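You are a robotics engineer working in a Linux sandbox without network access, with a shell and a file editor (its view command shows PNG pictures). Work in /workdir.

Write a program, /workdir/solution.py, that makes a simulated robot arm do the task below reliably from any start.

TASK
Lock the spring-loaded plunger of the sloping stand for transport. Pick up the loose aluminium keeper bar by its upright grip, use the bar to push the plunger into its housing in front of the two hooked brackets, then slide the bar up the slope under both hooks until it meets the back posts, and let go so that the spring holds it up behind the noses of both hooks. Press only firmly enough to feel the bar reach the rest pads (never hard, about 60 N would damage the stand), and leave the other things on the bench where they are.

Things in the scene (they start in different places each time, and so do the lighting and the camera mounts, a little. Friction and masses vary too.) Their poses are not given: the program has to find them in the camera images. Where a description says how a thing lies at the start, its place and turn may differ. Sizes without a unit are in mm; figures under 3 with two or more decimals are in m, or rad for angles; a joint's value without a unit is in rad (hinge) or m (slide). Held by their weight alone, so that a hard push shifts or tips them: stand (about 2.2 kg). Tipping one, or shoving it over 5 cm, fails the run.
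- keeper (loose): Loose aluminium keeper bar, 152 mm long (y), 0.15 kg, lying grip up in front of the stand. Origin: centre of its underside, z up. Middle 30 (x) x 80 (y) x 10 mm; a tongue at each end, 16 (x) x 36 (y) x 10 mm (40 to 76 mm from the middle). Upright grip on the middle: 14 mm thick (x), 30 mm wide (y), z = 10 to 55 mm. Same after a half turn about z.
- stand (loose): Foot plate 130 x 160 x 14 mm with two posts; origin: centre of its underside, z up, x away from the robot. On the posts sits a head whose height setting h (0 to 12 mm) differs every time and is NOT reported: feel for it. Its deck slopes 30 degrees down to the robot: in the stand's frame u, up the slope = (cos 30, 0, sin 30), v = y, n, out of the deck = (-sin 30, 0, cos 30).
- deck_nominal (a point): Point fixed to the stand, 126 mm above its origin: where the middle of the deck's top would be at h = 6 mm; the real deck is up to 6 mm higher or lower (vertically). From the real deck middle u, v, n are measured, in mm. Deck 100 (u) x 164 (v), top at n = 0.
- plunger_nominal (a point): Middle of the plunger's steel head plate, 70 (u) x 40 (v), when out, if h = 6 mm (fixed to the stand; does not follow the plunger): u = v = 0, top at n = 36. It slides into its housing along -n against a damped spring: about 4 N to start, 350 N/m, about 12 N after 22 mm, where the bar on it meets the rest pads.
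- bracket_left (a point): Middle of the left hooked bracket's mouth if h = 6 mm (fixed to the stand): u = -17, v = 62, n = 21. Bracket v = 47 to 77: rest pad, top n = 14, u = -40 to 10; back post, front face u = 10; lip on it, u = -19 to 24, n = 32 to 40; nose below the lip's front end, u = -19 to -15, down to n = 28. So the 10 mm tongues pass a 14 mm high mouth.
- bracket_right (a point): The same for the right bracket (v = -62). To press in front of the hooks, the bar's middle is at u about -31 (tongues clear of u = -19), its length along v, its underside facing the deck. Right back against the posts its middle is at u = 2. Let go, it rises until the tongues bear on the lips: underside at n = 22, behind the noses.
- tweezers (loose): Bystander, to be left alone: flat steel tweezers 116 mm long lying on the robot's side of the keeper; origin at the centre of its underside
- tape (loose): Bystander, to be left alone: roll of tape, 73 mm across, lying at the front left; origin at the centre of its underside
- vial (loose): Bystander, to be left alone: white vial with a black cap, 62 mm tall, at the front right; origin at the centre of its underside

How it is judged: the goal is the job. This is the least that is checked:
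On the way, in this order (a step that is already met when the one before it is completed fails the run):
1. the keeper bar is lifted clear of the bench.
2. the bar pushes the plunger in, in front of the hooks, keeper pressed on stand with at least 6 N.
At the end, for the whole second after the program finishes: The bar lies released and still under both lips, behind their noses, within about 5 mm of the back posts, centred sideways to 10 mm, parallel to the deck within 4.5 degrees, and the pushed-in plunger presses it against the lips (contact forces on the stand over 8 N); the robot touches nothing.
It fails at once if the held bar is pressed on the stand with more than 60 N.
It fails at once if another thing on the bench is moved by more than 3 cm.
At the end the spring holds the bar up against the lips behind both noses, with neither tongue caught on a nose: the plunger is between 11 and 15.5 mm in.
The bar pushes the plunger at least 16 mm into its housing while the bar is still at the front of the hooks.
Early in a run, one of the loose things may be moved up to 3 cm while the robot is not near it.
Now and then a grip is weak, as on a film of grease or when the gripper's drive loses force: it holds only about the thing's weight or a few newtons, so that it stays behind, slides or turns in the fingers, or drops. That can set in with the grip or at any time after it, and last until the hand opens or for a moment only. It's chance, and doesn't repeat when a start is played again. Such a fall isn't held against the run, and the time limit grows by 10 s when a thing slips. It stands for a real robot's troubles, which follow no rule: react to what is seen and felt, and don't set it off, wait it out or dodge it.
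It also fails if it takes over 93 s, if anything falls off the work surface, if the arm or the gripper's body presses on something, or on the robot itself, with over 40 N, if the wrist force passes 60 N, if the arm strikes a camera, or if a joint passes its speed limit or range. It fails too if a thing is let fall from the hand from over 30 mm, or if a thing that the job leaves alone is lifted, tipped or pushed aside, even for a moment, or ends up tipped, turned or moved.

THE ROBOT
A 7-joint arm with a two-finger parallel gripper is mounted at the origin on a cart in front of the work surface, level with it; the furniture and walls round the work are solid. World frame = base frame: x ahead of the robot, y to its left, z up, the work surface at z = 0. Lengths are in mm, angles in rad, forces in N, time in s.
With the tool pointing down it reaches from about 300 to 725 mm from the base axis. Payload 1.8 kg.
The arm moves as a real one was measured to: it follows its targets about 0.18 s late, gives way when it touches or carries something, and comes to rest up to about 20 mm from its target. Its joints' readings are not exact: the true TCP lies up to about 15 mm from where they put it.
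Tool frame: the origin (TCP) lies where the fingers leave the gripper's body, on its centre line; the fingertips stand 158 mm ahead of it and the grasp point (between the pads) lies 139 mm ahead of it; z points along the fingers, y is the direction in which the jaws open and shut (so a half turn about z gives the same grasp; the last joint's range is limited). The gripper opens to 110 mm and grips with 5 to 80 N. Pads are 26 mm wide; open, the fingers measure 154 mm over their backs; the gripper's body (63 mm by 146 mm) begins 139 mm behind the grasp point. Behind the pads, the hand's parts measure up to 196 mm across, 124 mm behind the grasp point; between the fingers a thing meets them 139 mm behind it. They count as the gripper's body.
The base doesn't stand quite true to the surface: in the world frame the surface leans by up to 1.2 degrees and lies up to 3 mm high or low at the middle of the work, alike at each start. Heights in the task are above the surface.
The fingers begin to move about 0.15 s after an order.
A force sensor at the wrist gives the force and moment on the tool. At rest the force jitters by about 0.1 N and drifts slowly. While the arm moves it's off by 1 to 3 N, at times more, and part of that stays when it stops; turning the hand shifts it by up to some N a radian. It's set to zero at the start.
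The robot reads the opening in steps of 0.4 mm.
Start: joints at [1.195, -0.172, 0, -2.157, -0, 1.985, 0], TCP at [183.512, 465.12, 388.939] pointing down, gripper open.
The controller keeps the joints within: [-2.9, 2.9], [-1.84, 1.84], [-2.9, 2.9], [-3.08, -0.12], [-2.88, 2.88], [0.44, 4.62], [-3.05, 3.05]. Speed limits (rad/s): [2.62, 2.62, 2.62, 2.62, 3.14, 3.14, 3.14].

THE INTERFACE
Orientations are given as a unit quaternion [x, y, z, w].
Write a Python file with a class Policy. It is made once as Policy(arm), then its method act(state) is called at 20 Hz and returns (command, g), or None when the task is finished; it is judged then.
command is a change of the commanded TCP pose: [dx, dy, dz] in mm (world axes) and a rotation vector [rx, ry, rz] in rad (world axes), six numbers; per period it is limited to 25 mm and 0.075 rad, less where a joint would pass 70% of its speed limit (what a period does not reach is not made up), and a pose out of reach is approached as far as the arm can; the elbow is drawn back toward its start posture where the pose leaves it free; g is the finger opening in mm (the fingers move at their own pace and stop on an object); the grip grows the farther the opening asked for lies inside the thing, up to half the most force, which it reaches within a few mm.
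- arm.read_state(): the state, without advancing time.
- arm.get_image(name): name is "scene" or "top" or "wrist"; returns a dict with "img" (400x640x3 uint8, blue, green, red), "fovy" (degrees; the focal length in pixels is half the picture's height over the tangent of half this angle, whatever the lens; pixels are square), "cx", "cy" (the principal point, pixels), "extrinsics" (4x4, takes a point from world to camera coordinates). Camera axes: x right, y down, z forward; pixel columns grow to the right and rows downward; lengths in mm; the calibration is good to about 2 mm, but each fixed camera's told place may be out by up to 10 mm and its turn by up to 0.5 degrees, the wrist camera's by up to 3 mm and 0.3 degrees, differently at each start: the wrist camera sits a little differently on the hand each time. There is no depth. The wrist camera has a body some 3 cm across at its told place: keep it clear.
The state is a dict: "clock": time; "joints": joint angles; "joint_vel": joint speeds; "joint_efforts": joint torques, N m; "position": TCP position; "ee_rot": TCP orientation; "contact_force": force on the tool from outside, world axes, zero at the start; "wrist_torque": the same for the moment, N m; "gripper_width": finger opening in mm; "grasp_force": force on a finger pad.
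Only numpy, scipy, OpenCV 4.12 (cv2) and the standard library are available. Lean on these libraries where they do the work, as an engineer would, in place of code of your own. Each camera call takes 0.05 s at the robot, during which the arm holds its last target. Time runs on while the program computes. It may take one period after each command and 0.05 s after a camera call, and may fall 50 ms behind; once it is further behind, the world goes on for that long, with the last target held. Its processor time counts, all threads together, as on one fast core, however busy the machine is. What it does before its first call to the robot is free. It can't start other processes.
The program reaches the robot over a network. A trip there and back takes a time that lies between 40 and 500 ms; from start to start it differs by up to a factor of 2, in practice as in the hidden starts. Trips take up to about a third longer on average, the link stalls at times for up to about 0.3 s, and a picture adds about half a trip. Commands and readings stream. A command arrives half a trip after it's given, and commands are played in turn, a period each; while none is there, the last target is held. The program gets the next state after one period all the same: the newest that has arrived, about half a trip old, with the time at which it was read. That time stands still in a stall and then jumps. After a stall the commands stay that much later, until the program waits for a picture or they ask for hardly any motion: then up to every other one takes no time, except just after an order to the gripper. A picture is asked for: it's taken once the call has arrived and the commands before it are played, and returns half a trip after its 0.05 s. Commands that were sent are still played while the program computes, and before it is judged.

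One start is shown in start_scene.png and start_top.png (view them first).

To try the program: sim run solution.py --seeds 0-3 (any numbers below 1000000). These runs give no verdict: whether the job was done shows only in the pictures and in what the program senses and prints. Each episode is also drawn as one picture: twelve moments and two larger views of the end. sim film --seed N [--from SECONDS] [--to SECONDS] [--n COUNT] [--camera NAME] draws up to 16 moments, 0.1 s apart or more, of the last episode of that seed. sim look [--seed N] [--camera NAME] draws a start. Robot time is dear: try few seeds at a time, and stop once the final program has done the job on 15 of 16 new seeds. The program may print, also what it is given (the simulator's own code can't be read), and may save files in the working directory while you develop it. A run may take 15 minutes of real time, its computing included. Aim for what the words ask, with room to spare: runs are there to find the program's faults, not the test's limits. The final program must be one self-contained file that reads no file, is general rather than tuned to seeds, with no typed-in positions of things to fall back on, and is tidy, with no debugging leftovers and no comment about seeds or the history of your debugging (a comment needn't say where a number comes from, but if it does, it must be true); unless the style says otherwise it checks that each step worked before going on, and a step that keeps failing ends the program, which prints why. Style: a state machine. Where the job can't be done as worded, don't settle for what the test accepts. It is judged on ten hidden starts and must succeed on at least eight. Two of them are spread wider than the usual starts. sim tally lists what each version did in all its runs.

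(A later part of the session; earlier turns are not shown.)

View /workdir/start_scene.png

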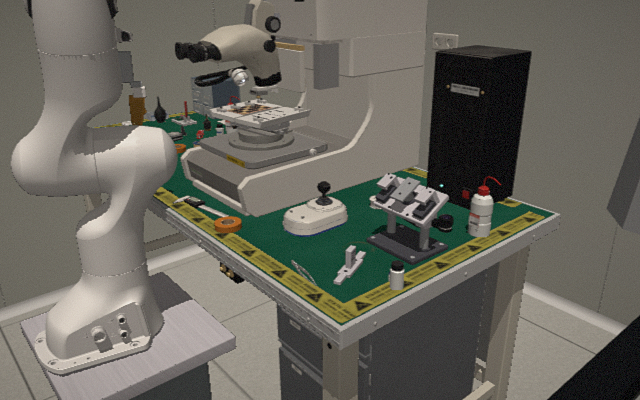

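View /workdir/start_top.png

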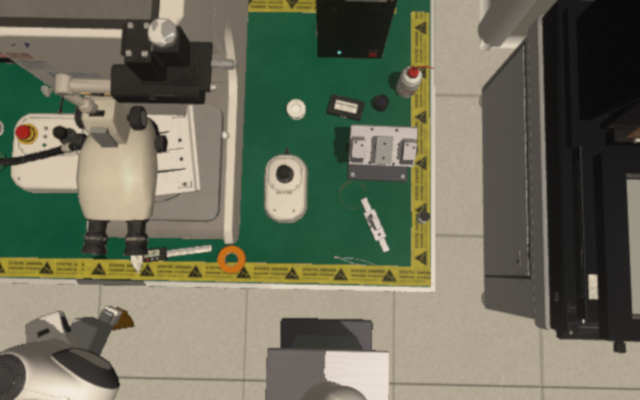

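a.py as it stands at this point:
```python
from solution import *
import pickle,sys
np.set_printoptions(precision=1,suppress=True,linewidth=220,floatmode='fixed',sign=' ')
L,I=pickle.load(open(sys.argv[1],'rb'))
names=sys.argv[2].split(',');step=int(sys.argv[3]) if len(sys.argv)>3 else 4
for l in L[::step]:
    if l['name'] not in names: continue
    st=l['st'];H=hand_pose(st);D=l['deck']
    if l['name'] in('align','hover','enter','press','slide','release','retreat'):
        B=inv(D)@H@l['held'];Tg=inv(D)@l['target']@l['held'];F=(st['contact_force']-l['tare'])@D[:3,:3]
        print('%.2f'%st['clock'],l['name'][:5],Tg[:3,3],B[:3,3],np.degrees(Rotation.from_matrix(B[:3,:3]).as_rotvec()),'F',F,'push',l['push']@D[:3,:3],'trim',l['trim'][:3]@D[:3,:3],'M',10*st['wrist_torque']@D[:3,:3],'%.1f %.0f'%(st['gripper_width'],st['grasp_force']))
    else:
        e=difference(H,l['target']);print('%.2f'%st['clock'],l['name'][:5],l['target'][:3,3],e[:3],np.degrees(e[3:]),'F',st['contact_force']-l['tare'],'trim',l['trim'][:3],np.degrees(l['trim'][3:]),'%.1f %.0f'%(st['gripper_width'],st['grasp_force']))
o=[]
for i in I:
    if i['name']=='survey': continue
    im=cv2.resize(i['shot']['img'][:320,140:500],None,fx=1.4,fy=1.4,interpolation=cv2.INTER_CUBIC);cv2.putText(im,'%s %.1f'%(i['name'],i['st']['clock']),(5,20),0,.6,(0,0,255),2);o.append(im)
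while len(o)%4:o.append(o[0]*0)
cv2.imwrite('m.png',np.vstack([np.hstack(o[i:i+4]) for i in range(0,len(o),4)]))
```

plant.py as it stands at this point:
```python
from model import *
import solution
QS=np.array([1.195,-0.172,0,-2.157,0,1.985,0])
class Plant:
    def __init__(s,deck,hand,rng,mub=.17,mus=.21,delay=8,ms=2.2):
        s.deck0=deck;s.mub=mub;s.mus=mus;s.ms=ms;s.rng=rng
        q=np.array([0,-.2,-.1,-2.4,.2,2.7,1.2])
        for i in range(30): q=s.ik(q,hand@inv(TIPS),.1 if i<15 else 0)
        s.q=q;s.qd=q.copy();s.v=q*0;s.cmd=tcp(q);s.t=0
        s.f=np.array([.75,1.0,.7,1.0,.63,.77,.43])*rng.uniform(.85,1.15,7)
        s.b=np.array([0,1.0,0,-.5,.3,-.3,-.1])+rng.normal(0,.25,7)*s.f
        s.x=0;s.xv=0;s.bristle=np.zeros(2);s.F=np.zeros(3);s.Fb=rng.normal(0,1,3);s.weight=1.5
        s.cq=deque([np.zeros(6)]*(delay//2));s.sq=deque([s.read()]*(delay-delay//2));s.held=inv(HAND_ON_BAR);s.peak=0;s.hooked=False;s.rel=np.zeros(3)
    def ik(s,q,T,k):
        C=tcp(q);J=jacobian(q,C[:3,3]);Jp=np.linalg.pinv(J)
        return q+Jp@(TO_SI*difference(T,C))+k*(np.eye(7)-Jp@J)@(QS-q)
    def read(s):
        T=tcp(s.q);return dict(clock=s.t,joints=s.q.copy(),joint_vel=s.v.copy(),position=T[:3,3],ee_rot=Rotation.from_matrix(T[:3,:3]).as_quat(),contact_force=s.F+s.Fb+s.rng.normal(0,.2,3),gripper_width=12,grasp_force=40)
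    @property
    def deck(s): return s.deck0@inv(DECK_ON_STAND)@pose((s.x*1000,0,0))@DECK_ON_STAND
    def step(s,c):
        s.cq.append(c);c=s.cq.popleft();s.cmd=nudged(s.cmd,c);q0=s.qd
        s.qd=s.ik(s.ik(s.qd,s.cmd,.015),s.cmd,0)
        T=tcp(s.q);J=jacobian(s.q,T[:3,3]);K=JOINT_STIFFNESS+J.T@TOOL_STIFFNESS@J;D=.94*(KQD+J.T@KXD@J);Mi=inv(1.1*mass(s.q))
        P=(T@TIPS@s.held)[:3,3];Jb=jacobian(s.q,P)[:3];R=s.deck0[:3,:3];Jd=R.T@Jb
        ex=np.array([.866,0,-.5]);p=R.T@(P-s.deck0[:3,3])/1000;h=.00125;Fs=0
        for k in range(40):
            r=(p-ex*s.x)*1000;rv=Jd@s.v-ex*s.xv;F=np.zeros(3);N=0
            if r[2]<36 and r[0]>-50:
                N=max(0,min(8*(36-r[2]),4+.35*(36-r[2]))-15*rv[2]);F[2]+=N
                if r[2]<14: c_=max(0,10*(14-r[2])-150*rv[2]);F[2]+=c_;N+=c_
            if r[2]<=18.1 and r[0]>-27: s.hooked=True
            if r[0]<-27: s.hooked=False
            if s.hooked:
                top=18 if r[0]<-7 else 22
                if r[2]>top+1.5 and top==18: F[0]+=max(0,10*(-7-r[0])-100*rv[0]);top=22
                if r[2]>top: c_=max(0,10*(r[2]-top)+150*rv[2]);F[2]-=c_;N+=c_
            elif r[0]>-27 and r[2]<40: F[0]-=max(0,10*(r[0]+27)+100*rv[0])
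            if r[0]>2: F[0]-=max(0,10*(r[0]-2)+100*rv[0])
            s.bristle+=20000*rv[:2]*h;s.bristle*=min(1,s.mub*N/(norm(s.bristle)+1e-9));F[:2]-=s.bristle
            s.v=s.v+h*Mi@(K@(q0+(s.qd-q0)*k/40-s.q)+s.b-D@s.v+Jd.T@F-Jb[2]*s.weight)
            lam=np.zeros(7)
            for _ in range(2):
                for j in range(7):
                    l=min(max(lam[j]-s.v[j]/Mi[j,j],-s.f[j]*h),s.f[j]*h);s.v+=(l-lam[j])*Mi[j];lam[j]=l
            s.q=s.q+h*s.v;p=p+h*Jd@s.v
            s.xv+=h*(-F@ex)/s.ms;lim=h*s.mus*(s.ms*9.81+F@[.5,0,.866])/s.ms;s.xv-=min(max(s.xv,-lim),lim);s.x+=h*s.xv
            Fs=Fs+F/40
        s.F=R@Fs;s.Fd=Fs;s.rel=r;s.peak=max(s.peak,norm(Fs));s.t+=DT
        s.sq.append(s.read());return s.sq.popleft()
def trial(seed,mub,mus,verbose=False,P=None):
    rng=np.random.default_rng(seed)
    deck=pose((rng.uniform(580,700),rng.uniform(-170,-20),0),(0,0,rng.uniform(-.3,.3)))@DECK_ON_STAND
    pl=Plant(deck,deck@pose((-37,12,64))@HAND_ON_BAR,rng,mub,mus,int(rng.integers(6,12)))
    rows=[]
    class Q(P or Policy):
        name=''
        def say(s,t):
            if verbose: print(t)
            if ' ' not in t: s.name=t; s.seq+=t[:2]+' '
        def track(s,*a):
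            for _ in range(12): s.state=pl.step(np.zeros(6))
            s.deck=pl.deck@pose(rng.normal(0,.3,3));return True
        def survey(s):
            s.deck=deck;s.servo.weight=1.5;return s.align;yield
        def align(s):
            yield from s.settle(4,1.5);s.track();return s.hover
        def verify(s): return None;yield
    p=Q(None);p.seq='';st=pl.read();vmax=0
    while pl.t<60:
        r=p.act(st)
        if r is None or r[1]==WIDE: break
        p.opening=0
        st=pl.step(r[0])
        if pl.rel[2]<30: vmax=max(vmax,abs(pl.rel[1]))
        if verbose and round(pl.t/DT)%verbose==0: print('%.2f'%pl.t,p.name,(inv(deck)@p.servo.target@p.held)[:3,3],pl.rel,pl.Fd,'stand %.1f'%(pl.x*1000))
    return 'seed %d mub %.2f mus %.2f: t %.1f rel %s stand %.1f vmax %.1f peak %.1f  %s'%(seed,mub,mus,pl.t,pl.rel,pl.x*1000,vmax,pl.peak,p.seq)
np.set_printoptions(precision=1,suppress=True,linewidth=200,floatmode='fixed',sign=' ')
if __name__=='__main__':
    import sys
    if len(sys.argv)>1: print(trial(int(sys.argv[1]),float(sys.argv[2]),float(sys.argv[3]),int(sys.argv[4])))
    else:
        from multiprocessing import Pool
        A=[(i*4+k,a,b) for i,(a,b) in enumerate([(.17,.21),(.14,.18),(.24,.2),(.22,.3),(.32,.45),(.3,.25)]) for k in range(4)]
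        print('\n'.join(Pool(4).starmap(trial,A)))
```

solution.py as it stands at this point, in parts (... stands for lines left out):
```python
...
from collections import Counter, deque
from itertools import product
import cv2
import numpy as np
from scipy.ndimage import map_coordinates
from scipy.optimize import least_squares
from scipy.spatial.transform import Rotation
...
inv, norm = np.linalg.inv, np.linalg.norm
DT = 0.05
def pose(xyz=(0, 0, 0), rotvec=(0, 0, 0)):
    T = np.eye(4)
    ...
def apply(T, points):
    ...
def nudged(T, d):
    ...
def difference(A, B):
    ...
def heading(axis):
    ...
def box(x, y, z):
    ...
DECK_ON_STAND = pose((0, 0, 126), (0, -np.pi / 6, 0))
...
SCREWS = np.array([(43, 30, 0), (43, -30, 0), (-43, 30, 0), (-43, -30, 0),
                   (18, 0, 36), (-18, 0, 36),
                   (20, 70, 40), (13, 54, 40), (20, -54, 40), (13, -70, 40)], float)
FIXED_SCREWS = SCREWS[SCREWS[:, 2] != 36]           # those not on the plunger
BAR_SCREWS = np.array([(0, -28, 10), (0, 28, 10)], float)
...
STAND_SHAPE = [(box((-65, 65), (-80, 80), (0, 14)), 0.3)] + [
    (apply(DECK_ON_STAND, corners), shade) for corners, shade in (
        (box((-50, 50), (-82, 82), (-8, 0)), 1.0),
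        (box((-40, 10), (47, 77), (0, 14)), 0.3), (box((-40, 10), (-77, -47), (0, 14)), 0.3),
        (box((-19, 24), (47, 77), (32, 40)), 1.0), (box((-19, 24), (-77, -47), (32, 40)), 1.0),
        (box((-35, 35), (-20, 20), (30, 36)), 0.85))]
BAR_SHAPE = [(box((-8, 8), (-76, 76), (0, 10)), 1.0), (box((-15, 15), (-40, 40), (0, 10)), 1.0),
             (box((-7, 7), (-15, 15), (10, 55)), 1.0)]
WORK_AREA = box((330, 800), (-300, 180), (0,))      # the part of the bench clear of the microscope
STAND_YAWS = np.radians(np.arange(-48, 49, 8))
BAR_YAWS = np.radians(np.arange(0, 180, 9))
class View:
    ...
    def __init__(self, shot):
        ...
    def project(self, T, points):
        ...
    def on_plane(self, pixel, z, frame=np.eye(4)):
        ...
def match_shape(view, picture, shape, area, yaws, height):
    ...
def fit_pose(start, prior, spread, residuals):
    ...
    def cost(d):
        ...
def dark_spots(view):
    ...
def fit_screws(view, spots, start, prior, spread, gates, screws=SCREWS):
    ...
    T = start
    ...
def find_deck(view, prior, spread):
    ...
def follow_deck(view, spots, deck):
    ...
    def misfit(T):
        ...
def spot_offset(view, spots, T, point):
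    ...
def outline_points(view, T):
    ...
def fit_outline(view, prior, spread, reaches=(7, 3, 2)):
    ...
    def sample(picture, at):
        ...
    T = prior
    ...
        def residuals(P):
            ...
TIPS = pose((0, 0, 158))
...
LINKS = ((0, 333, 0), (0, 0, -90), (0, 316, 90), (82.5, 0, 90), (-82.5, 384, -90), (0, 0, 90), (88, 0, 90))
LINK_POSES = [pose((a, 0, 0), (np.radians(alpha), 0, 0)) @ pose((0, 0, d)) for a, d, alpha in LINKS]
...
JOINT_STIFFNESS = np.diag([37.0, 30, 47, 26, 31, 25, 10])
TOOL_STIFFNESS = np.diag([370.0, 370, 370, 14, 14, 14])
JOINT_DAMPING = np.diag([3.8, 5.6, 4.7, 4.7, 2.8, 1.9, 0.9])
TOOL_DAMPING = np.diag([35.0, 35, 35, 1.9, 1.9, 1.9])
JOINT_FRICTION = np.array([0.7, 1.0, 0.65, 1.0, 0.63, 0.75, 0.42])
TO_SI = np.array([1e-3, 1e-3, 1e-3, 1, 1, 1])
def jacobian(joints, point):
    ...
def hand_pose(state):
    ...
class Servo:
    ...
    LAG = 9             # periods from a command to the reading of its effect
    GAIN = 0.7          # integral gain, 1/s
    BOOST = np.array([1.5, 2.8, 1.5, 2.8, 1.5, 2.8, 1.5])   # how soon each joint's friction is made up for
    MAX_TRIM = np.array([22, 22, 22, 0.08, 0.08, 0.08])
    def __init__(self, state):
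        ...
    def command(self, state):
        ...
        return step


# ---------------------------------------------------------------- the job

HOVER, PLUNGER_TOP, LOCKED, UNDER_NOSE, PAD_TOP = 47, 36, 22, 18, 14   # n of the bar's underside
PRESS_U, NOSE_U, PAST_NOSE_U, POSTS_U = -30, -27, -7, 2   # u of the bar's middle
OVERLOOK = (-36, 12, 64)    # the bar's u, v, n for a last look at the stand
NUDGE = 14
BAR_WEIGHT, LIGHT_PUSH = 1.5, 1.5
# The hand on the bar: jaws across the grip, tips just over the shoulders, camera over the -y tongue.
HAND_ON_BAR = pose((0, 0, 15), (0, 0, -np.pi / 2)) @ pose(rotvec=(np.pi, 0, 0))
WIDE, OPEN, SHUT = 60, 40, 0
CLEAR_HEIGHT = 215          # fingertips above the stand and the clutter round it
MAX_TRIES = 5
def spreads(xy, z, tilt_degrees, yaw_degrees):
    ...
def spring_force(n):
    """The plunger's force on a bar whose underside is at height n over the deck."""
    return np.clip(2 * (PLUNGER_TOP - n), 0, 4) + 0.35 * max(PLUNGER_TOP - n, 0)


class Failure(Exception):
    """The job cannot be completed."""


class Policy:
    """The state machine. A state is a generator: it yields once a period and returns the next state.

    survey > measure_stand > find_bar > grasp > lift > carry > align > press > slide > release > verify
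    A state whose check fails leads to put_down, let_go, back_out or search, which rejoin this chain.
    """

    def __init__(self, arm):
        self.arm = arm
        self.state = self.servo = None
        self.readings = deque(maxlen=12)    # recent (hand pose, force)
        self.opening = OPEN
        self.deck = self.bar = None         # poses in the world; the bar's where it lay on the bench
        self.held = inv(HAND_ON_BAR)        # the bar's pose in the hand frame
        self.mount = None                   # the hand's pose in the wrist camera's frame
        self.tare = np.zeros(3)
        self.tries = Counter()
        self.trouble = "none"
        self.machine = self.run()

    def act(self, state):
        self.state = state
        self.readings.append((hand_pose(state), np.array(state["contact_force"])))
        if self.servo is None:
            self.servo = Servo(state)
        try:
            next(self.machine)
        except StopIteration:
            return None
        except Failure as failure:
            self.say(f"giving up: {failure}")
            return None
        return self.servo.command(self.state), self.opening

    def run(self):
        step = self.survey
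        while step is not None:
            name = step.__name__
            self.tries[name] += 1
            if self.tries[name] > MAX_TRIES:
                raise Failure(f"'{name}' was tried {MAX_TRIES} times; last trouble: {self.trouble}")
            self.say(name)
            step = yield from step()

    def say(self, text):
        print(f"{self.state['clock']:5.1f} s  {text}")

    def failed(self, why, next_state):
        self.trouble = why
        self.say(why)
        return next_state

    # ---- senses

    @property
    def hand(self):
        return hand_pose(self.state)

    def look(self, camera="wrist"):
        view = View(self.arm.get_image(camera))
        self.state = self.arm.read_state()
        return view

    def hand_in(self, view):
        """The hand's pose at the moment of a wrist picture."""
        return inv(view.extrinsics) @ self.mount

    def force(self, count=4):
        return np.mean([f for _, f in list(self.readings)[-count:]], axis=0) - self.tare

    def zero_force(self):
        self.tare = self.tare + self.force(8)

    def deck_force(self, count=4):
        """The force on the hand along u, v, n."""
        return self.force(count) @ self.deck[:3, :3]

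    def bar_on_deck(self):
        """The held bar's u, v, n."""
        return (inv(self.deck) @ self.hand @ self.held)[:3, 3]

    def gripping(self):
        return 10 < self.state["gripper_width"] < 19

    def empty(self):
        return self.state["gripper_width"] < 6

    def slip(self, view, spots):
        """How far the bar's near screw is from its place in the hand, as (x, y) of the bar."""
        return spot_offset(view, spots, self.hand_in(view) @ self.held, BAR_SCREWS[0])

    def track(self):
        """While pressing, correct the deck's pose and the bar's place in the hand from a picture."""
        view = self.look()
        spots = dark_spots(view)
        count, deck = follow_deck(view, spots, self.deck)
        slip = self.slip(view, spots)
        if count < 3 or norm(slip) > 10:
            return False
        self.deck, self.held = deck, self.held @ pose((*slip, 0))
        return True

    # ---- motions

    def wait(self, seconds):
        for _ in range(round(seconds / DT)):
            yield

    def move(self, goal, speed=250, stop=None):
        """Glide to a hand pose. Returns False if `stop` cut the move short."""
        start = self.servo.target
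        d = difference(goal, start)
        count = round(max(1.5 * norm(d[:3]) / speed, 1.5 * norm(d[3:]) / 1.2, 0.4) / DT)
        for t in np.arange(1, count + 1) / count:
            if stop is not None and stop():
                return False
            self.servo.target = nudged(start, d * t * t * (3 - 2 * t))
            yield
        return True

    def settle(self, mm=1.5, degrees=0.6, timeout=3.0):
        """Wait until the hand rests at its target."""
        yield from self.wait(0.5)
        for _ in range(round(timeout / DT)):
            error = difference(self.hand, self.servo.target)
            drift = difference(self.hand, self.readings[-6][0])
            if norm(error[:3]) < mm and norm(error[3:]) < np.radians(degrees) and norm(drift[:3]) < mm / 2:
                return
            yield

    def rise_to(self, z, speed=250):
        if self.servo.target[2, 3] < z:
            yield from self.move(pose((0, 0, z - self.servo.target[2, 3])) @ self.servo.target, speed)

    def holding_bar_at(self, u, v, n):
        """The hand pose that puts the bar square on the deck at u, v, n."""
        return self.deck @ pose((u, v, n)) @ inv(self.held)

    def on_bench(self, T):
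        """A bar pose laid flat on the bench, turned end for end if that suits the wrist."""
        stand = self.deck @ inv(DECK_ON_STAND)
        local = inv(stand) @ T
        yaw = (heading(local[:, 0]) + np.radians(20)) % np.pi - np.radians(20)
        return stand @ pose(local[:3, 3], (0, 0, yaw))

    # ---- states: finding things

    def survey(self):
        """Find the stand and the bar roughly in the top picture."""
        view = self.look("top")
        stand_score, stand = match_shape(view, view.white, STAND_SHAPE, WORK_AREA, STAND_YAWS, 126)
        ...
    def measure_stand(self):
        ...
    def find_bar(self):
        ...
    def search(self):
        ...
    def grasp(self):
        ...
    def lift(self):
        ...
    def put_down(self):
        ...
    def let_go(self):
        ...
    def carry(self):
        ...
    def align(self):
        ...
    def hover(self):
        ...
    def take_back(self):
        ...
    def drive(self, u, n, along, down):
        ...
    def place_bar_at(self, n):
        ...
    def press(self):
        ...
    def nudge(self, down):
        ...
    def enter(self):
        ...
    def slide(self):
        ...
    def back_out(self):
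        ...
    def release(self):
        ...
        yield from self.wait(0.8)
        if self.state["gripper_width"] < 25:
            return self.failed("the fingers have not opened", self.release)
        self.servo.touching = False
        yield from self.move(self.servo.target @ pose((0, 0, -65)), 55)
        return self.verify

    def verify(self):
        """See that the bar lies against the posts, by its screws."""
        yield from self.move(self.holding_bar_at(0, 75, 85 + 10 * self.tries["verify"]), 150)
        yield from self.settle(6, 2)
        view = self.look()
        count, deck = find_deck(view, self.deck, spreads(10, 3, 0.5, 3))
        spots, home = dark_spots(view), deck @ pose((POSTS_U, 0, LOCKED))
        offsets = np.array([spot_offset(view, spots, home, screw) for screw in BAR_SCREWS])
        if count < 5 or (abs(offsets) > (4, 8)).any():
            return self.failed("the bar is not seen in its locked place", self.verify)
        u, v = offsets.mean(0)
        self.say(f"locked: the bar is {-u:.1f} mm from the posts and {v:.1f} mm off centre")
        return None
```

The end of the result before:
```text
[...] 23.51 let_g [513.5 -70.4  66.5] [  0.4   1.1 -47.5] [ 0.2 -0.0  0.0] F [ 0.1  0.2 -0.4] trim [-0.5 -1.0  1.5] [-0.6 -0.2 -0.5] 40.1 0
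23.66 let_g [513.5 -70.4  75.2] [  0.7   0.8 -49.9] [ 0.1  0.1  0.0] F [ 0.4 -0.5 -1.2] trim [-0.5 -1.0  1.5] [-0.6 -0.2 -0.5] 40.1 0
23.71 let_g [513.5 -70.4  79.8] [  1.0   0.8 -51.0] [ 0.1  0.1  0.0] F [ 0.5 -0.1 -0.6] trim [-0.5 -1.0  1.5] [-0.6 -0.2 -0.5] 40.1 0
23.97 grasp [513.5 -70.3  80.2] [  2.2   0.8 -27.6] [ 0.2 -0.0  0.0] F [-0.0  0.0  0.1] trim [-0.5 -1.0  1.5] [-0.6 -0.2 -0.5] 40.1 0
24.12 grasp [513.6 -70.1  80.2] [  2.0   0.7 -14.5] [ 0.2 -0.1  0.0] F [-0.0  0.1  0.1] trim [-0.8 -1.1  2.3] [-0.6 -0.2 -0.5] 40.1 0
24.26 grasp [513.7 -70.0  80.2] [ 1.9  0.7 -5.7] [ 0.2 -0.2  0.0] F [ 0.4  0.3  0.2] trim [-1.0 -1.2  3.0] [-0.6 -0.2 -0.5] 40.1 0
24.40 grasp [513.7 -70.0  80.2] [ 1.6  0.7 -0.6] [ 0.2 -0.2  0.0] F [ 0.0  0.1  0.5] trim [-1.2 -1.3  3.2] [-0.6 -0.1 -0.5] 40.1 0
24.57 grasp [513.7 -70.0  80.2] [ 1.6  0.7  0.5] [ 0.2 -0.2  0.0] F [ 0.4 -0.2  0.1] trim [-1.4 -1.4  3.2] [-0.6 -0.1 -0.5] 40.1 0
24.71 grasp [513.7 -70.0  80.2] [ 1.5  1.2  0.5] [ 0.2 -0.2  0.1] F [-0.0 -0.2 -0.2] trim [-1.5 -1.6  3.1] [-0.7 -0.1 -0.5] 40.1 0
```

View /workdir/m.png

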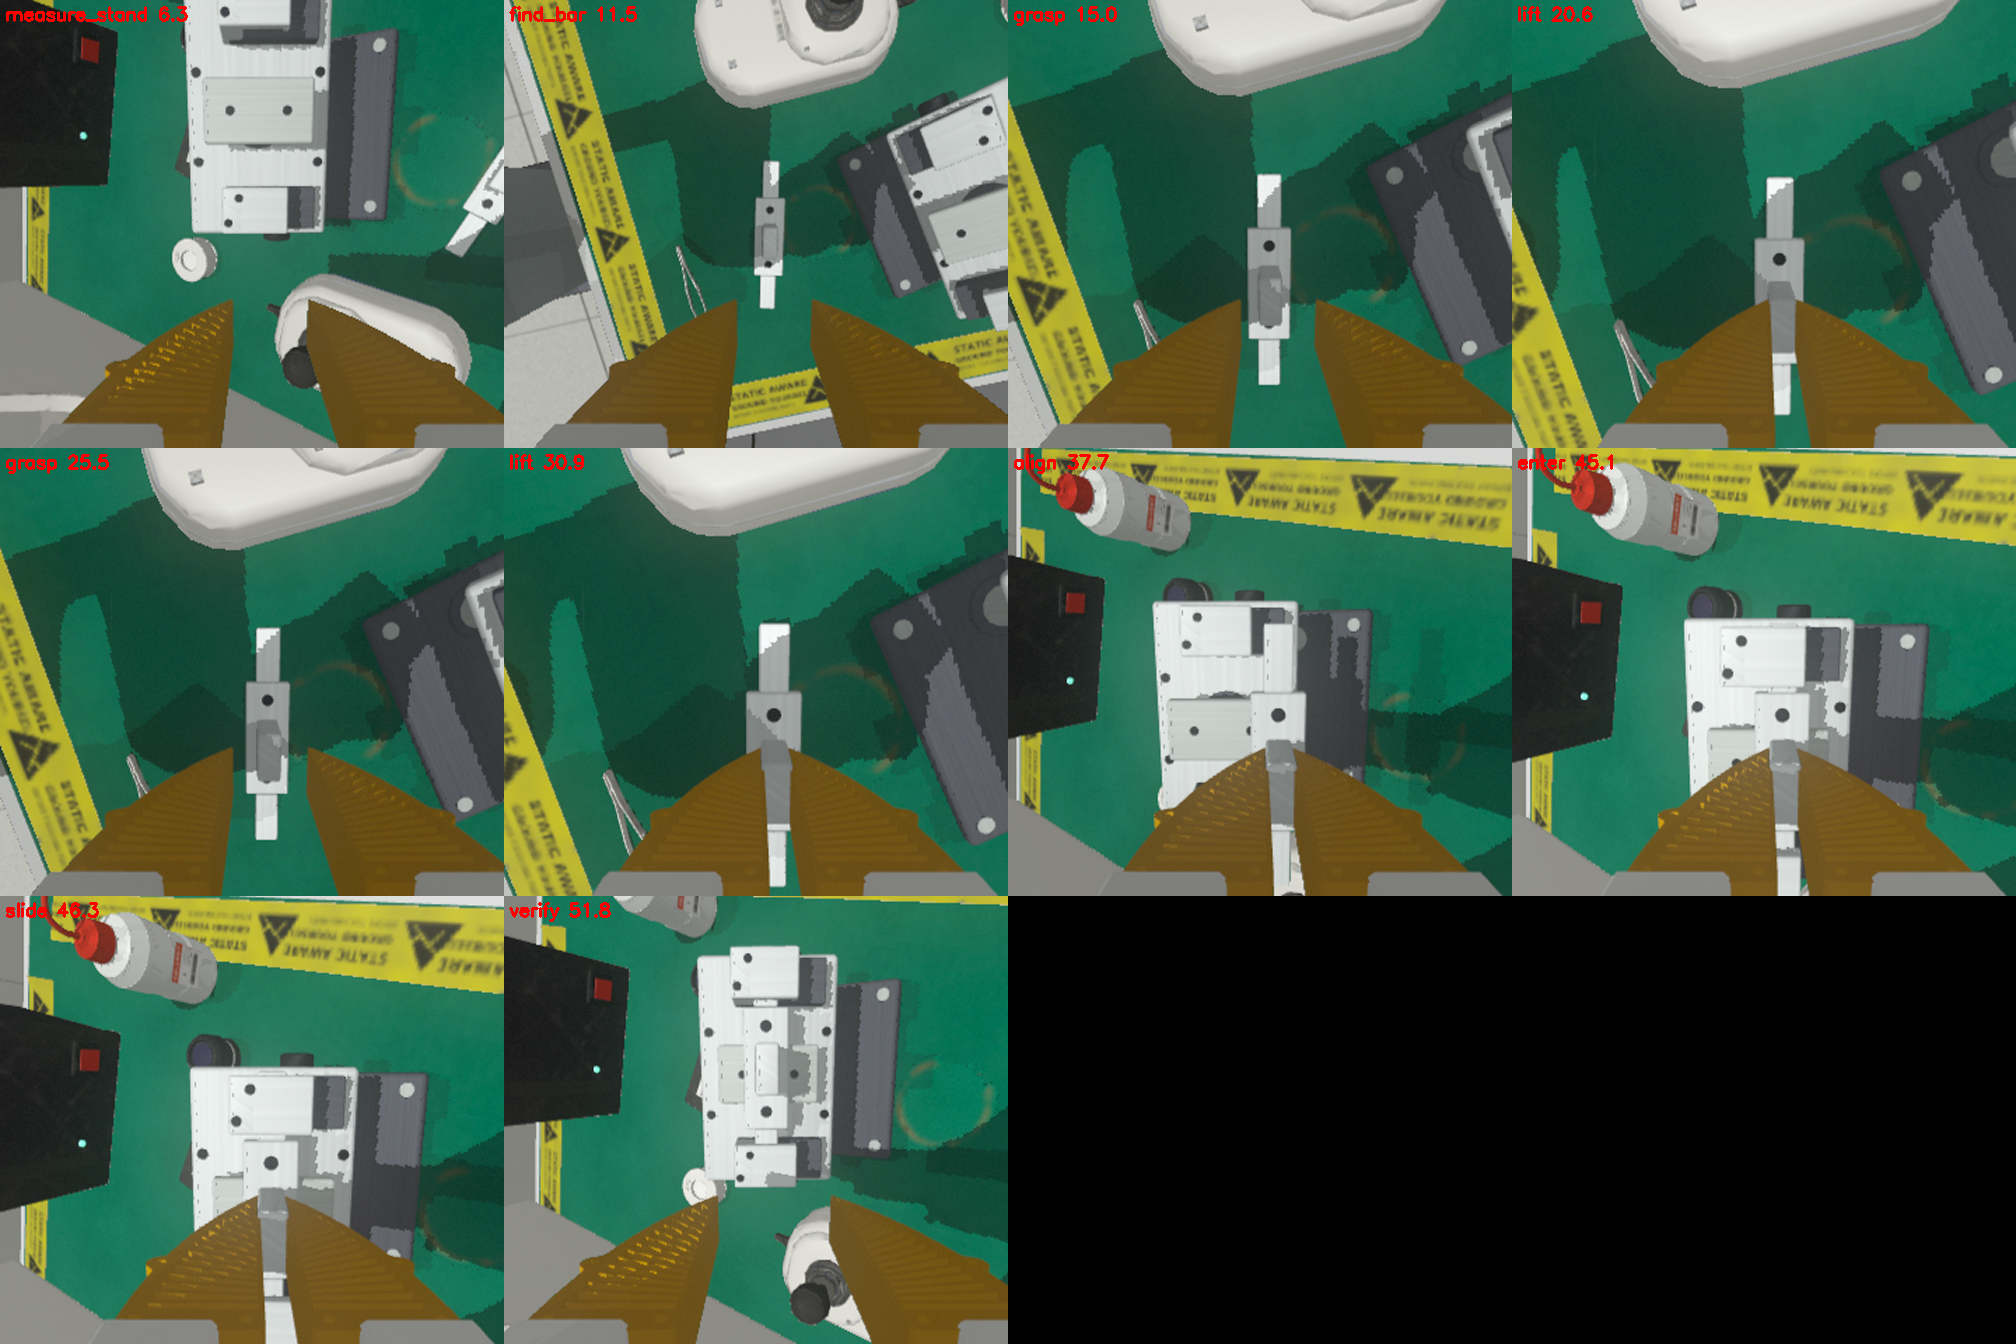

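```bash
cd /workdir; export OMP_NUM_THREADS=1 OPENBLAS_NUM_THREADS=1; python3 - <<'E'
s=open('solution.py').read()
a=s.index('    # ---- states: finding things');b=s.index('    def verify(self):')
s=s[:a]+'''    def drive(self, u, n, along, down, across=0.0):
        """Aim the bar at (u, 0, n) and push it up the slope, into the deck and to the left."""
        # A push that does not point away from the arm's base veers toward that line.
        skew = np.sin(heading(self.deck[:, 0]) - heading(self.deck[:, 3]))
        self.servo.target = self.holding_bar_at(u, 0, n)
        self.servo.push = self.deck[:3, :3] @ (along, across + VEER * skew * along, -down)

    def nudge(self, down):
        """A short brisk push up the slope, over before the stand can pick up speed; then ease off."""
        u, _, n = (inv(self.deck) @ self.servo.target @ self.held)[:3, 3]
        for t in (0.5, 1):
            self.drive(u + NUDGE * t, n, 9, down + 4)       # the extra force accelerates the arm
            yield
        for t in (1 / 3, 2 / 3, 1):
            self.drive(u + NUDGE, n + t * (UNDER_NOSE - n), 2.5 * (1 - t), down + t * (LIGHT_PUSH - down))
            yield
        yield from self.wait(0.2)

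    def spot_bar(self, height, reach):
        """Look from a height for an upright bar within reach of where it is expected."""
        yield from self.rise_to(CLEAR_HEIGHT)
        yield from self.move(self.on_bench(self.bar) @ pose((0, 0, height)) @ HAND_ON_BAR @ pose((-40, 0, 0)))
        yield from self.settle(6, 2)
        view = self.look()
        area = self.bar[:3, 3] + box((-reach, reach), (-reach, reach), (0,))
        score, rough = match_shape(view, np.minimum(view.white, 130), BAR_SHAPE, area, BAR_YAWS, 10)
        share, _, bar = fit_outline(view, self.on_bench(rough), spreads(10, 10, 0.3, 5))
        found = score > 0.5 and share > 0.6
        if found:
            self.bar = bar
        return found

    # ---- states: finding things

    def survey(self):
        """Find the stand and the bar roughly in the top picture."""
        view = self.look("top")
        stand_score, stand = match_shape(view, view.white, STAND_SHAPE, WORK_AREA, STAND_YAWS, 126)
        bar_score, self.bar = match_shape(view, view.white, BAR_SHAPE, WORK_AREA, BAR_YAWS, 10)
        if min(stand_score, bar_score) < 0.45:
            yield from self.wait(0.5)
            return self.failed("the top picture does not show both stand and bar", self.survey)
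        self.deck = stand @ DECK_ON_STAND
        self.mount = self.look().extrinsics @ self.hand
        # Swing round the base, inside the microscope's eyepieces.
        yield from self.move(pose((330, 130, 260), (0, 0, np.radians(10))) @ pose(rotvec=(np.pi, 0, 0)), 350)
        return self.measure_stand

    def measure_stand(self):
        """Measure the deck's pose, with the hand turned as it will be when it presses."""
        yield from self.move(self.holding_bar_at(0, 85, 80 + 20 * self.tries["measure_stand"]))
        yield from self.settle(6, 2)
        count, deck = find_deck(self.look(), self.deck, spreads(30, 12, 1.5, 8))
        if count < 7:
            return self.failed("the stand's screws are not seen", self.measure_stand)
        self.deck = deck
        return self.find_bar

    def find_bar(self):
        """Find the bar from above it."""
        if (yield from self.spot_bar(CLEAR_HEIGHT, 70)):
            return self.grasp
        return self.failed("the bar is not seen upright where it should be", self.search)

    def search(self):
        """Look over the bench in front of the stand for a lost bar, from a new side each time."""
        self.opening, self.servo.weight, self.servo.touching = OPEN, 0.0, False
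        side = (-1) ** self.tries["search"]
        self.bar = self.deck @ inv(DECK_ON_STAND) @ pose((-170, 40 * side, 0), (0, 0, np.radians(55 + 45 * side)))
        if (yield from self.spot_bar(CLEAR_HEIGHT + 70, 200)):
            return self.find_bar
        return self.failed("the bar is not seen upright on the bench", self.search)

    # ---- states: picking up

    def grasp(self):
        """Measure the bar from close by, lower the fingers round its grip and close them."""
        yield from self.move(self.bar @ pose((0, 0, 62)) @ HAND_ON_BAR, 200)
        yield from self.settle(3, 1, 2)
        share, count, bar = fit_outline(self.look(), self.bar, spreads(10, 6, 0.2, 5))
        if share < 0.6 or count < 70:
            return self.failed("the bar is not under the hand", self.find_bar)
        self.bar = bar
        self.zero_force()
        reached = yield from self.move(bar @ HAND_ON_BAR, 50, stop=lambda: self.force()[2] > 5)
        if reached:
            yield from self.settle(3, 1, 2.5)
        if self.force()[2] > 4 or not reached:
            return self.failed("the fingers met something on the way down", self.let_go)
        self.opening, self.servo.touching = SHUT, True
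        yield from self.wait(1.2)
        if not self.gripping():
            return self.failed("the fingers have no firm hold of the grip", self.let_go)
        self.held = inv(self.hand) @ bar
        return self.lift

    def lift(self):
        """Lift the bar a little and measure how it sits in the hand."""
        self.servo.weight = BAR_WEIGHT
        yield from self.move(pose((0, 0, 22)) @ self.servo.target, 60)
        self.servo.touching = False
        yield from self.wait(0.3)
        view = self.look()
        expected = self.hand_in(view) @ self.held
        share, _, seen = fit_outline(view, expected, spreads(4, 5, 3, 1))
        change = difference(inv(expected) @ seen, np.eye(4))
        if not self.gripping() or share < 0.65 or abs(change[2]) > 3.5 or abs(change[3]) > np.radians(3):
            return self.failed("the bar slipped as it was lifted", self.put_down)
        _, _, seen = fit_outline(view, expected, spreads(4, 0.5, 0.1, 1))
        self.held = inv(self.hand_in(view)) @ seen
        return self.carry

    def take_back(self):
        """Carry a badly held bar back over the place where it lay."""
        for goal in (self.holding_bar_at(*APPROACH), self.bar @ pose((0, 0, CARRY_HEIGHT)) @ inv(self.held),
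                     self.bar @ pose((0, 0, 30)) @ inv(self.held)):
            if not (yield from self.move(goal, 150, stop=self.empty)):
                return self.failed("the bar fell out of the hand", self.search)
        return self.put_down

    def put_down(self):
        """Set the bar down where it was picked up, to grip it anew."""
        self.servo.touching = True
        yield from self.move(self.bar @ pose((0, 0, -1)) @ inv(self.held), 40)
        yield from self.settle(4, 2, 1.0)
        return self.let_go

    def let_go(self):
        """Open the fingers and draw them up off the grip."""
        self.opening, self.servo.weight = OPEN, 0.0
        yield from self.wait(0.8)
        self.servo.touching = False
        yield from self.rise_to(self.bar[2, 3] + 77, 80)
        return self.grasp

    # ---- states: locking

    def carry(self):
        """Bring the bar up and over the front of the plunger."""
        for goal, speed in ((self.bar @ pose((0, 0, CARRY_HEIGHT)) @ inv(self.held), 250),
                            (self.holding_bar_at(*APPROACH), 250), (self.holding_bar_at(*OVERLOOK), 70)):
            if not (yield from self.move(goal, speed, stop=self.empty)):
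                return self.failed("the bar fell out of the hand", self.search)
        return self.align

    def align(self):
        """See how the bar hangs in the hand and measure the deck again."""
        yield from self.settle(5, 1.5, 1.5)
        if self.empty():
            return self.failed("the bar fell out of the hand", self.search)
        view = self.look()
        slip = self.slip(view, dark_spots(view))
        if abs(slip[0]) > 2.5 or not -8 < slip[1] < 2:
            return self.failed("the bar has turned or shifted in the hand", self.take_back)
        if slip[1] < -0.5:
            # Gravity draws a slipping bar out along the fingers, which the slanting view shows as a shift.
            ray = apply(inv(self.mount @ self.held), (0, 0, 0)) - BAR_SCREWS[0]
            sag = -slip[1] * ray[2] / (slip[1] - ray[1])
            self.say(f"the bar has slid {sag:.0f} mm down the fingers")
            self.held = self.held @ pose((0, 0, -sag))
        count, deck = find_deck(view, self.deck, spreads(15, 1.5, 0.15, 3))
        if count < 4:
            yield from self.move(self.holding_bar_at(PRESS_U - 20, 50, 70 + 10 * self.tries["align"]), 100)
            return self.failed("the stand's screws are not seen", self.align)
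        self.deck = deck
        return self.hover

    def hover(self):
        """Hold the bar just over the plunger, in front of the hooks."""
        height = np.clip(self.bar_on_deck()[2], PLUNGER_TOP + 1, HOVER)
        yield from self.move(self.holding_bar_at(PRESS_U, 0, height), 35)
        yield from self.settle(1.5, 0.6)
        return self.press

    def press(self):
        """Push the plunger in until the force rises while the bar stands still: the rest pads."""
        self.zero_force()
        n, rest, slid = self.bar_on_deck()[2], None, 0.0
        while True:
            n -= (10 if n > UNDER_NOSE + 2 else 6 if n > PAD_TOP else 3) * DT
            self.drive(PRESS_U, n, 0, spring_force(max(n, PAD_TOP)))
            yield
            height, force = self.bar_on_deck()[2], self.deck_force(3)[2]
            if self.empty() or n < 0 or slid > 40 or force > spring_force(min(height, PLUNGER_TOP - 2)) + 7:
                return self.failed("the bar did not reach the rest pads", self.back_out)
            if rest is None:
                if self.deck_force(2)[2] > 2:
                    self.say(f"plunger felt at n = {height:.1f} mm")
                    n, rest = n + self.shift_in_hand(PLUNGER_TOP - height), (PLUNGER_TOP, force)
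                continue
            # Well below the height that the spring's force tells, the bar is sliding up the fingers.
            lag = PLUNGER_TOP - max(force - PRELOAD, 0) / SPRING_RATE - 4 - height
            if lag > 0 and force < 9:
                n, slid = n + self.shift_in_hand(lag), slid + lag
                continue
            self.servo.touching = height < UNDER_NOSE + 2
            if height < rest[0] - 0.4:
                rest = (height, force)
            stopped = height < PAD_TOP + 2.5 and force > rest[1] + 1.2
            # On a slippery bench the stand gives way before the force can rise.
            gives_way = height < PAD_TOP - 0.8 and force > spring_force(PAD_TOP) - 0.5 - 0.1 * (PAD_TOP - height)
            if stopped or gives_way:
                self.say(f"rest pads felt at n = {height:.1f} mm with {force:.1f} N")
                return self.enter

    def enter(self):
        """Get the tongues under the noses, which then take the spring's load off the hand.

        Sliding slowly against the full load would drag the stand along a slippery bench.
        """
        yield from self.nudge(spring_force(PAD_TOP))
        self.track()
        u, v, n = self.bar_on_deck()
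        self.say(f"entered to u = {u:.1f}, v = {v:.1f}, n = {n:.1f} mm")
        if u < NOSE_U - 1 or (u < NOSE_U + 3 and n > UNDER_NOSE + 2.5):
            return self.failed("the bar did not pass under the hooks", self.back_out)
        return self.slide

    def slide(self):
        """Slide the bar on under the hooks, steering it to the middle, until it meets the back posts."""
        u, v, start_height = self.bar_on_deck()
        along, overtime = 3.0, 0.0
        for tick in range(round(8 / DT)):
            centring = abs(v) > 4 and tick * DT < 2
            if u >= POSTS_U:
                overtime += DT
                along += 1.5 * DT
            elif not centring:
                u += 8 * DT
            self.drive(u, UNDER_NOSE if u < PAST_NOSE_U else LOCKED, 0 if centring else along, LIGHT_PUSH,
                       np.clip(-STEER * v, -4, 4))
            yield
            reached, v, height = self.bar_on_deck()
            dragging = height < start_height - 3
            if reached > POSTS_U - 0.5 or -self.deck_force()[0] > 7.5 or overtime > 2.5 or dragging:
                break
        if not self.track():
            return self.failed("the stand or the bar is not seen", self.slide)
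        u, v, n = self.bar_on_deck()
        self.say(f"slid to u = {u:.1f}, v = {v:.1f}, n = {n:.1f} mm")
        if u > POSTS_U - 1.5:
            return self.release
        if dragging and u < POSTS_U - 6:
            self.drive(u, n, 0, LIGHT_PUSH)
            yield
            yield from self.nudge(LIGHT_PUSH)
            self.track()
        return self.failed("the bar is short of the posts", self.slide)

    def back_out(self):
        """Raise the bar off the plunger, to press again or, if that failed before, to grip it anew."""
        self.servo.push = np.zeros(3)
        clear = self.holding_bar_at(PRESS_U - 3, 0, HOVER)
        if not (yield from self.move(clear, 20, stop=lambda: self.deck_force()[2] < -5)):
            raise Failure("the bar is caught on the hooks")
        self.servo.touching = False
        yield from self.move(self.holding_bar_at(*OVERLOOK), 60)
        return self.take_back if self.tries["back_out"] == 2 or not self.gripping() else self.align

    def release(self):
        """Leave the bar to the spring, open the fingers and withdraw."""
        u, v, n = self.bar_on_deck()
        self.servo.target = self.holding_bar_at(u, v, n)
        self.servo.push, self.servo.weight = np.zeros(3), 0.0
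        yield from self.wait(0.6)
        self.opening = WIDE
        yield from self.wait(0.9)
        if self.state["gripper_width"] < 25:
            return self.failed("the fingers have not opened", self.release)
        self.servo.touching = False
        yield from self.move(self.servo.target @ pose((0, 0, -65)), 55)
        return self.verify

'''+s[b:]
s=s.replace('''        return 10 < self.state["gripper_width"] < 19
''','''        return 10 < self.state["gripper_width"] < 19 and self.state["grasp_force"] > 15
''')
s=s.replace('''    def track(self):''','''    def shift_in_hand(self, up):
        """Take the bar to sit this much farther up the fingers than was thought."""
        self.held = self.held @ pose((0, 0, up))
        return up

    def track(self):''')
s=s.replace("OVERLOOK = (-36, 12, 64)    # the bar's u, v, n for a last look at the stand\n","APPROACH, OVERLOOK = (-45, 8, 85), (-31, 8, 58)   # the bar's u, v, n on its way in, and for a last look\nCARRY_HEIGHT = 195\nVEER, STEER = 0.6, 0.6\nPRELOAD, SPRING_RATE = 4, 0.35\n")
s=s.replace("np.clip(2 * (PLUNGER_TOP - n), 0, 4) + 0.35 *","np.clip(2 * (PLUNGER_TOP - n), 0, PRELOAD) + SPRING_RATE *")
open('solution.py','w').write(s)
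s=open('plant.py').read()
s=s.replace("rng.uniform(-.3,.3)","rng.uniform(-.3,.45)").replace("    return 'seed %d","    if P: return np.degrees(heading(deck[:,0])-heading(deck[:,3])),ve[0] if ve else 99,pl.rel[1],vmax,pl.rel[0],pl.x*1000\n    return 'seed %d").replace("    rows=[]","    ve=[]").replace("            if verbose: print(t)","            if verbose: print(t)\n            if 'entered' in t: ve.append(pl.rel[1])")
open('plant.py','w').write(s)
E
grep -n "def place_bar_at\|def drive\|def nudge" solution.py
cat > opt2.py <<'E'
from plant import *
from multiprocessing import Pool
def f(a,b,s):
    solution.VEER,solution.STEER=a,b
    return trial(s,*[(.17,.21),(.22,.3)][s%2],P=Policy)
for a,b in ((0,0),(.6,.6),(1.2,.6),(1.8,.6)):
    o=np.array(Pool(4).starmap(f,[(a,b,s) for s in range(16)]));o=o[o[:,0].argsort()];print(a,b);print(o.T)
E
python3 opt2.py
```

```text
38:def nudged(T, d):
547:    def drive(self, u, n, along, down, across=0.0):
554:    def nudge(self, down):
0 0
[[-8.5 -6.4 -4.3 -1.5  1.7  9.1  9.1 17.7 19.2 19.2 21.2 22.7 29.4 29.7 30.1 32.4]
 [ 1.6  0.9 -1.2  0.2 -0.8 -1.7 -1.3 -1.7 -0.5 -3.1 -2.0 -1.7 -0.5  2.6 -0.8  1.9]
 [ 3.7  2.9  1.9  0.1 -0.2 -2.8 -2.0 -2.7 -3.5 -4.8 -4.3 -4.9 -5.3 -0.6 -4.2 -3.0]
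 [ 3.8  2.9  1.9  1.6  0.9  2.9  2.1  2.9  3.6  4.8  4.3  5.0  5.5  2.6  4.5  3.1]
 [ 2.0  2.0  2.1  2.0  1.5  2.0  2.0  1.9  2.1  1.5  2.1  1.6  1.9  2.0  2.0  1.9]
 [ 0.2 10.5  8.4 12.1  0.0  0.0 11.1  0.3  0.3  0.1  0.8 10.2  9.7 10.8  0.3 12.3]]
0.6 0.6
[[-8.5 -6.4 -4.3 -1.5  1.7  9.1  9.1 17.7 19.2 19.2 21.2 22.7 29.4 29.7 30.1 32.4]
 [ 0.8  0.3 -1.6  0.1 -0.6 -0.7 -0.3 -0.1  1.4 -1.0  0.3  0.7  2.3  5.1  1.5  4.6]
 [ 1.7  2.0  0.8  0.4  0.2 -0.8 -1.3 -0.5 -2.1 -1.9 -3.0 -2.6 -2.0 -1.0 -1.2 -0.3]
 [ 1.8  2.1  1.7  1.6  0.7  1.1  1.4  1.1  3.1  3.9  3.3  3.4  2.6  5.2  3.1  5.4]
 [ 2.0  2.0  2.1  2.0  1.7  2.0  1.9  2.0  2.2  1.7  2.0  2.0  2.1  2.0  2.2  2.0]
 [ 0.2 10.6  8.5 12.1  0.0  0.0 11.2  0.3  0.3  0.2  0.2 10.9 10.7 11.3  0.4 13.0]]
1.2 0.6
[[-8.5 -6.4 -4.3 -1.5  1.7  9.1  9.1 17.7 19.2 19.2 21.2 22.7 29.4 29.7 30.1 32.4]
 [ 0.1 -0.3 -1.9 -0.1 -0.4  0.3  0.6  1.6  3.1  1.1  2.5  2.9  4.8  7.7  3.3  7.3]
 [ 1.9  1.8  0.6  0.3  0.2 -0.7 -1.2 -0.3 -1.3 -1.2 -2.9 -1.8 -1.1  0.3 -0.4  2.4]
 [ 2.0  1.9  2.1  1.6  0.5  1.1  1.2  1.7  4.2  3.9  3.3  3.4  4.9  7.8  5.2  7.3]
 [ 2.0  2.0  2.1  2.0  1.6  2.0  2.0  2.0  2.2  2.1  2.0  2.0  2.1  2.0  2.2  0.8]
 [ 0.2 10.6  8.6 12.1  0.0  0.0 11.3  0.4  0.4  0.2  0.3 11.3 11.2 11.1  0.7 13.6]]
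1.8 0.6
[[-8.5 -6.4 -4.3 -1.5  1.7  9.1  9.1 17.7 19.2 19.2 21.2 22.7 29.4 29.7 30.1 32.4]
 [-0.6 -1.0 -2.3 -0.2 -0.2  1.3  1.5  3.2  4.3  2.8  4.1  4.9  6.9 10.1  4.8 10.0]
 [ 1.9  1.6  0.4  0.3  0.2 -0.5 -0.8 -0.1 -1.8 -2.0 -1.1 -1.4  1.0  2.4  2.3  2.3]
 [ 2.0  1.7  2.5  1.6  0.4  1.3  2.2  3.3  6.1  3.9  9.9  5.1  7.3 10.3  7.5 10.0]
 [ 1.6  2.0  2.1  2.0  1.6  2.0  2.0  2.0  2.0  1.8  2.0  2.0  2.1  2.1  1.9  2.2]
 [ 0.2 10.7  8.6 12.1  0.0  0.0 11.4  0.4  0.3  0.3  0.3 11.5 11.4 14.4  0.7 19.9]]
```

```bash
cd /workdir; cat > fault.sh <<'E'
#!/bin/bash
# usage: fault.sh seeds state delay duration opening
(cat solution.py; echo "_WRAP=['find_deck','fit_outline','follow_deck','match_shape']"; cat devtail.py; cat <<EOF
_Q=Policy
class Policy(_Q):
    k=None
    def act(s,st):
        r=super().act(st)
        if s.k is None and s.name=='$2': s.k=0
        if s.k is not None and r is not None:
            s.k+=1
            if r[1]>0 and s.k*DT>$3: s.k=1e9
            if $3<s.k*DT<$3+$4: r=(r[0],$5)
        return r
EOF
) > dev.py
sim run dev.py --seeds $1 | grep -vE "printed"
E
chmod +x fault.sh; ./fault.sh 16 align 0 100 13.7 | tail -22; ./fault.sh 12 carry 1.2 0.4 30 | tail -42;  ./fault.sh 10 carry 2.3 0.4 30 | tail -42
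```

```text
          fit_outline [  0.96 108.  ] [530.51 -29.8   27.82] [ -0.17   0.67 117.59] 0.07s
     18.3 s  carry
     22.5 s  align
          find_deck [5] [ 681.48 -173.49  125.4 ] [ -0.48 -29.59   8.22] 0.04s
     23.7 s  hover
     26.1 s  press
     27.6 s  plunger felt at n = 34.3 mm
     32.1 s  rest pads felt at n = 7.1 mm with 10.6 N
     32.1 s  enter
          follow_deck [4] [ 680.64 -173.58  125.14] [ -0.49 -29.59   8.55] 0.02s
     33.0 s  entered to u = -8.0, v = 0.3, n = 13.1 mm
     33.0 s  slide
          follow_deck [4] [ 680.89 -173.71  125.06] [ -0.49 -29.58   8.53] 0.01s
     35.2 s  slid to u = 1.9, v = -1.6, n = 19.7 mm
     35.2 s  release
     38.5 s  verify
          find_deck [9] [ 681.44 -173.82  125.47] [ -0.49 -29.36   8.34] 0.02s
     40.8 s  locked: the bar is 0.1 mm from the posts and -2.4 mm off centre
    min grasp [ 4.   24.18 13.61] width 12.096 13.986
    d/r2257302.pkl
seed 16 drawn, picture: /workdir/pics/film_20_16.png
1 run
seed 12: ran (38.1 s, 2.36 s of it while the program computed)
  peaks (forces smoothed over 0.04 s; joint_speed as a share of its limit): {'wrist_N': 2.94, 'joint_speed': 0.48}
      0.0 s  survey
          match_shape [0.89] [ 652.73 -100.39    0.  ] [ 0.  0. -2.] 0.27s
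          match_shape [0.94] [490.23 -39.92   0.  ] [ 0.  0. 59.] 0.26s
      2.6 s  measure_stand
          find_deck [10] [ 657.79 -114.55  125.33] [ -0.34 -30.01  -2.48] 0.02s
      6.3 s  find_bar
          match_shape [0.93] [517.49 -51.79   0.  ] [ 0.  0. 59.] 0.31s
          fit_outline [  0.99 115.  ] [518.32 -50.82   8.82] [-0.15  0.26 58.55] 0.05s
      8.7 s  grasp
          fit_outline [  0.99 157.  ] [517.25 -48.16   3.97] [-0.28  0.27 58.87] 0.05s
     17.1 s  lift
          fit_outline [  0.97 106.  ] [522.15 -47.38  28.77] [-2.05 -0.69 58.81] 0.05s
          fit_outline [  0.98 107.  ] [522.07 -47.45  28.07] [-0.85 -0.1  58.76] 0.05s
     18.4 s  carry
     20.6 s  the bar fell out of the hand
     20.6 s  search
          match_shape [0.61] [ 608.16 -126.29   -0.49] [ 0.  0. -2.] 0.62s
          fit_outline [ 0.2 17. ] [ 609.32 -128.05   -9.57] [-0.29  0.   -8.68] 0.07s
     23.1 s  the bar is not seen upright on the bench
     23.1 s  search
          match_shape [0.58] [ 605.93 -124.98   -0.91] [ 0.  0. -4.] 0.61s
          fit_outline [ 0.2 17. ] [ 608.64 -131.35  -17.92] [-0.3  -0.   -1.43] 0.05s
     26.4 s  the bar is not seen upright on the bench
     26.4 s  search
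          match_shape [0.61] [ 608.59 -126.88   -0.49] [ 0.  0. -4.] 0.66s
          fit_outline [ 0.2 17. ] [ 609.4  -127.95   -9.07] [-0.29 -0.01 -8.39] 0.06s
     29.7 s  the bar is not seen upright on the bench
     29.7 s  search
          match_shape [0.58] [ 606.6  -125.34   -0.91] [ 0.  0. -4.] 0.67s
          fit_outline [ 0.2 17. ] [ 608.71 -131.46  -18.26] [-0.3   0.   -1.34] 0.06s
     33.0 s  the bar is not seen upright on the bench
     33.0 s  search
          match_shape [0.61] [ 609.07 -127.14   -0.49] [ 0.  0. -4.] 0.62s
          fit_outline [ 0.22 18.  ] [ 609.45 -128.04   -9.14] [-0.29 -0.01 -8.51] 0.06s
     36.3 s  the bar is not seen upright on the bench
     36.3 s  giving up: 'search' was tried 5 times; last trouble: the bar is not seen upright on the bench
    min grasp [ 0.   20.04 15.12] width 6.426 29.862000000000002
    d/r2267378.pkl
seed 12 drawn, picture: /workdir/pics/film_21_12.png
1 run
  peaks (forces smoothed over 0.04 s; joint_speed as a share of its limit): {'wrist_N': 2.81, 'joint_speed': 0.47}
      0.0 s  survey
          match_shape [0.89] [ 648.12 -123.98    0.  ] [  0.   0. -12.] 0.26s
          match_shape [0.93] [424.04  17.72   0.  ] [  0.   0. 169.] 0.26s
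      2.5 s  measure_stand
          find_deck [10] [ 643.96 -121.69  125.48] [ -0.47 -30.07 -11.  ] 0.02s
      6.4 s  find_bar
          match_shape [0.96] [435.34   4.47   0.  ] [  0.   0. 169.] 0.24s
          fit_outline [  1. 112.] [435.13   4.57   7.56] [ -0.46  -0.08 -10.41] 0.04s
      8.6 s  grasp
          fit_outline [  0.99 153.  ] [433.4    8.06   1.86] [ -0.58  -0.14 -10.02] 0.06s
     15.3 s  lift
          fit_outline [ 0.96 98.  ] [439.31   9.46  28.93] [-2.6  -0.6  -9.67] 0.06s
          fit_outline [  0.98 103.  ] [439.34   9.55  27.3 ] [-0.59 -0.8  -9.74] 0.06s
     16.6 s  carry
     19.4 s  align
     19.9 s  the bar fell out of the hand
     19.9 s  search
          match_shape [0.67] [ 593.6  -123.55   -0.45] [  0.   0. 169.] 0.55s
          fit_outline [ 0.24 22.  ] [ 587.48 -123.93   25.94] [ -0.35  -0.06 -16.36] 0.05s
     22.8 s  the bar is not seen upright on the bench
     22.8 s  search
          match_shape [0.63] [ 587.67 -121.23   -1.01] [  0.   0. 169.] 0.55s
          fit_outline [ 0.2 22. ] [ 585.11 -115.26   28.75] [-0.46 -0.06 -6.91] 0.06s
     26.3 s  the bar is not seen upright on the bench
     26.3 s  search
          match_shape [0.67] [ 592.97 -123.64   -0.45] [  0.   0. 169.] 0.53s
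          fit_outline [ 0.24 22.  ] [ 587.34 -124.31   26.1 ] [ -0.35  -0.06 -16.55] 0.07s
     29.5 s  the bar is not seen upright on the bench
     29.5 s  search
          match_shape [0.63] [ 588.08 -120.59   -1.01] [  0.   0. 167.] 0.61s
          fit_outline [ 0.26 26.  ] [ 585.21 -115.64   27.58] [-0.45 -0.07 -7.33] 0.08s
     32.7 s  the bar is not seen upright on the bench
     32.7 s  search
          match_shape [0.67] [ 592.74 -124.07   -0.45] [  0.   0. 167.] 0.65s
          fit_outline [ 0.24 22.  ] [ 587.11 -124.4    26.43] [ -0.35  -0.07 -16.6 ] 0.08s
     36.0 s  the bar is not seen upright on the bench
     36.0 s  giving up: 'search' was tried 5 times; last trouble: the bar is not seen upright on the bench
    min grasp [ 0.   19.42 24.57] width 1.512 29.862000000000002
    d/r2275366.pkl
seed 10 drawn, picture: /workdir/pics/film_22_10.png
1 run
```

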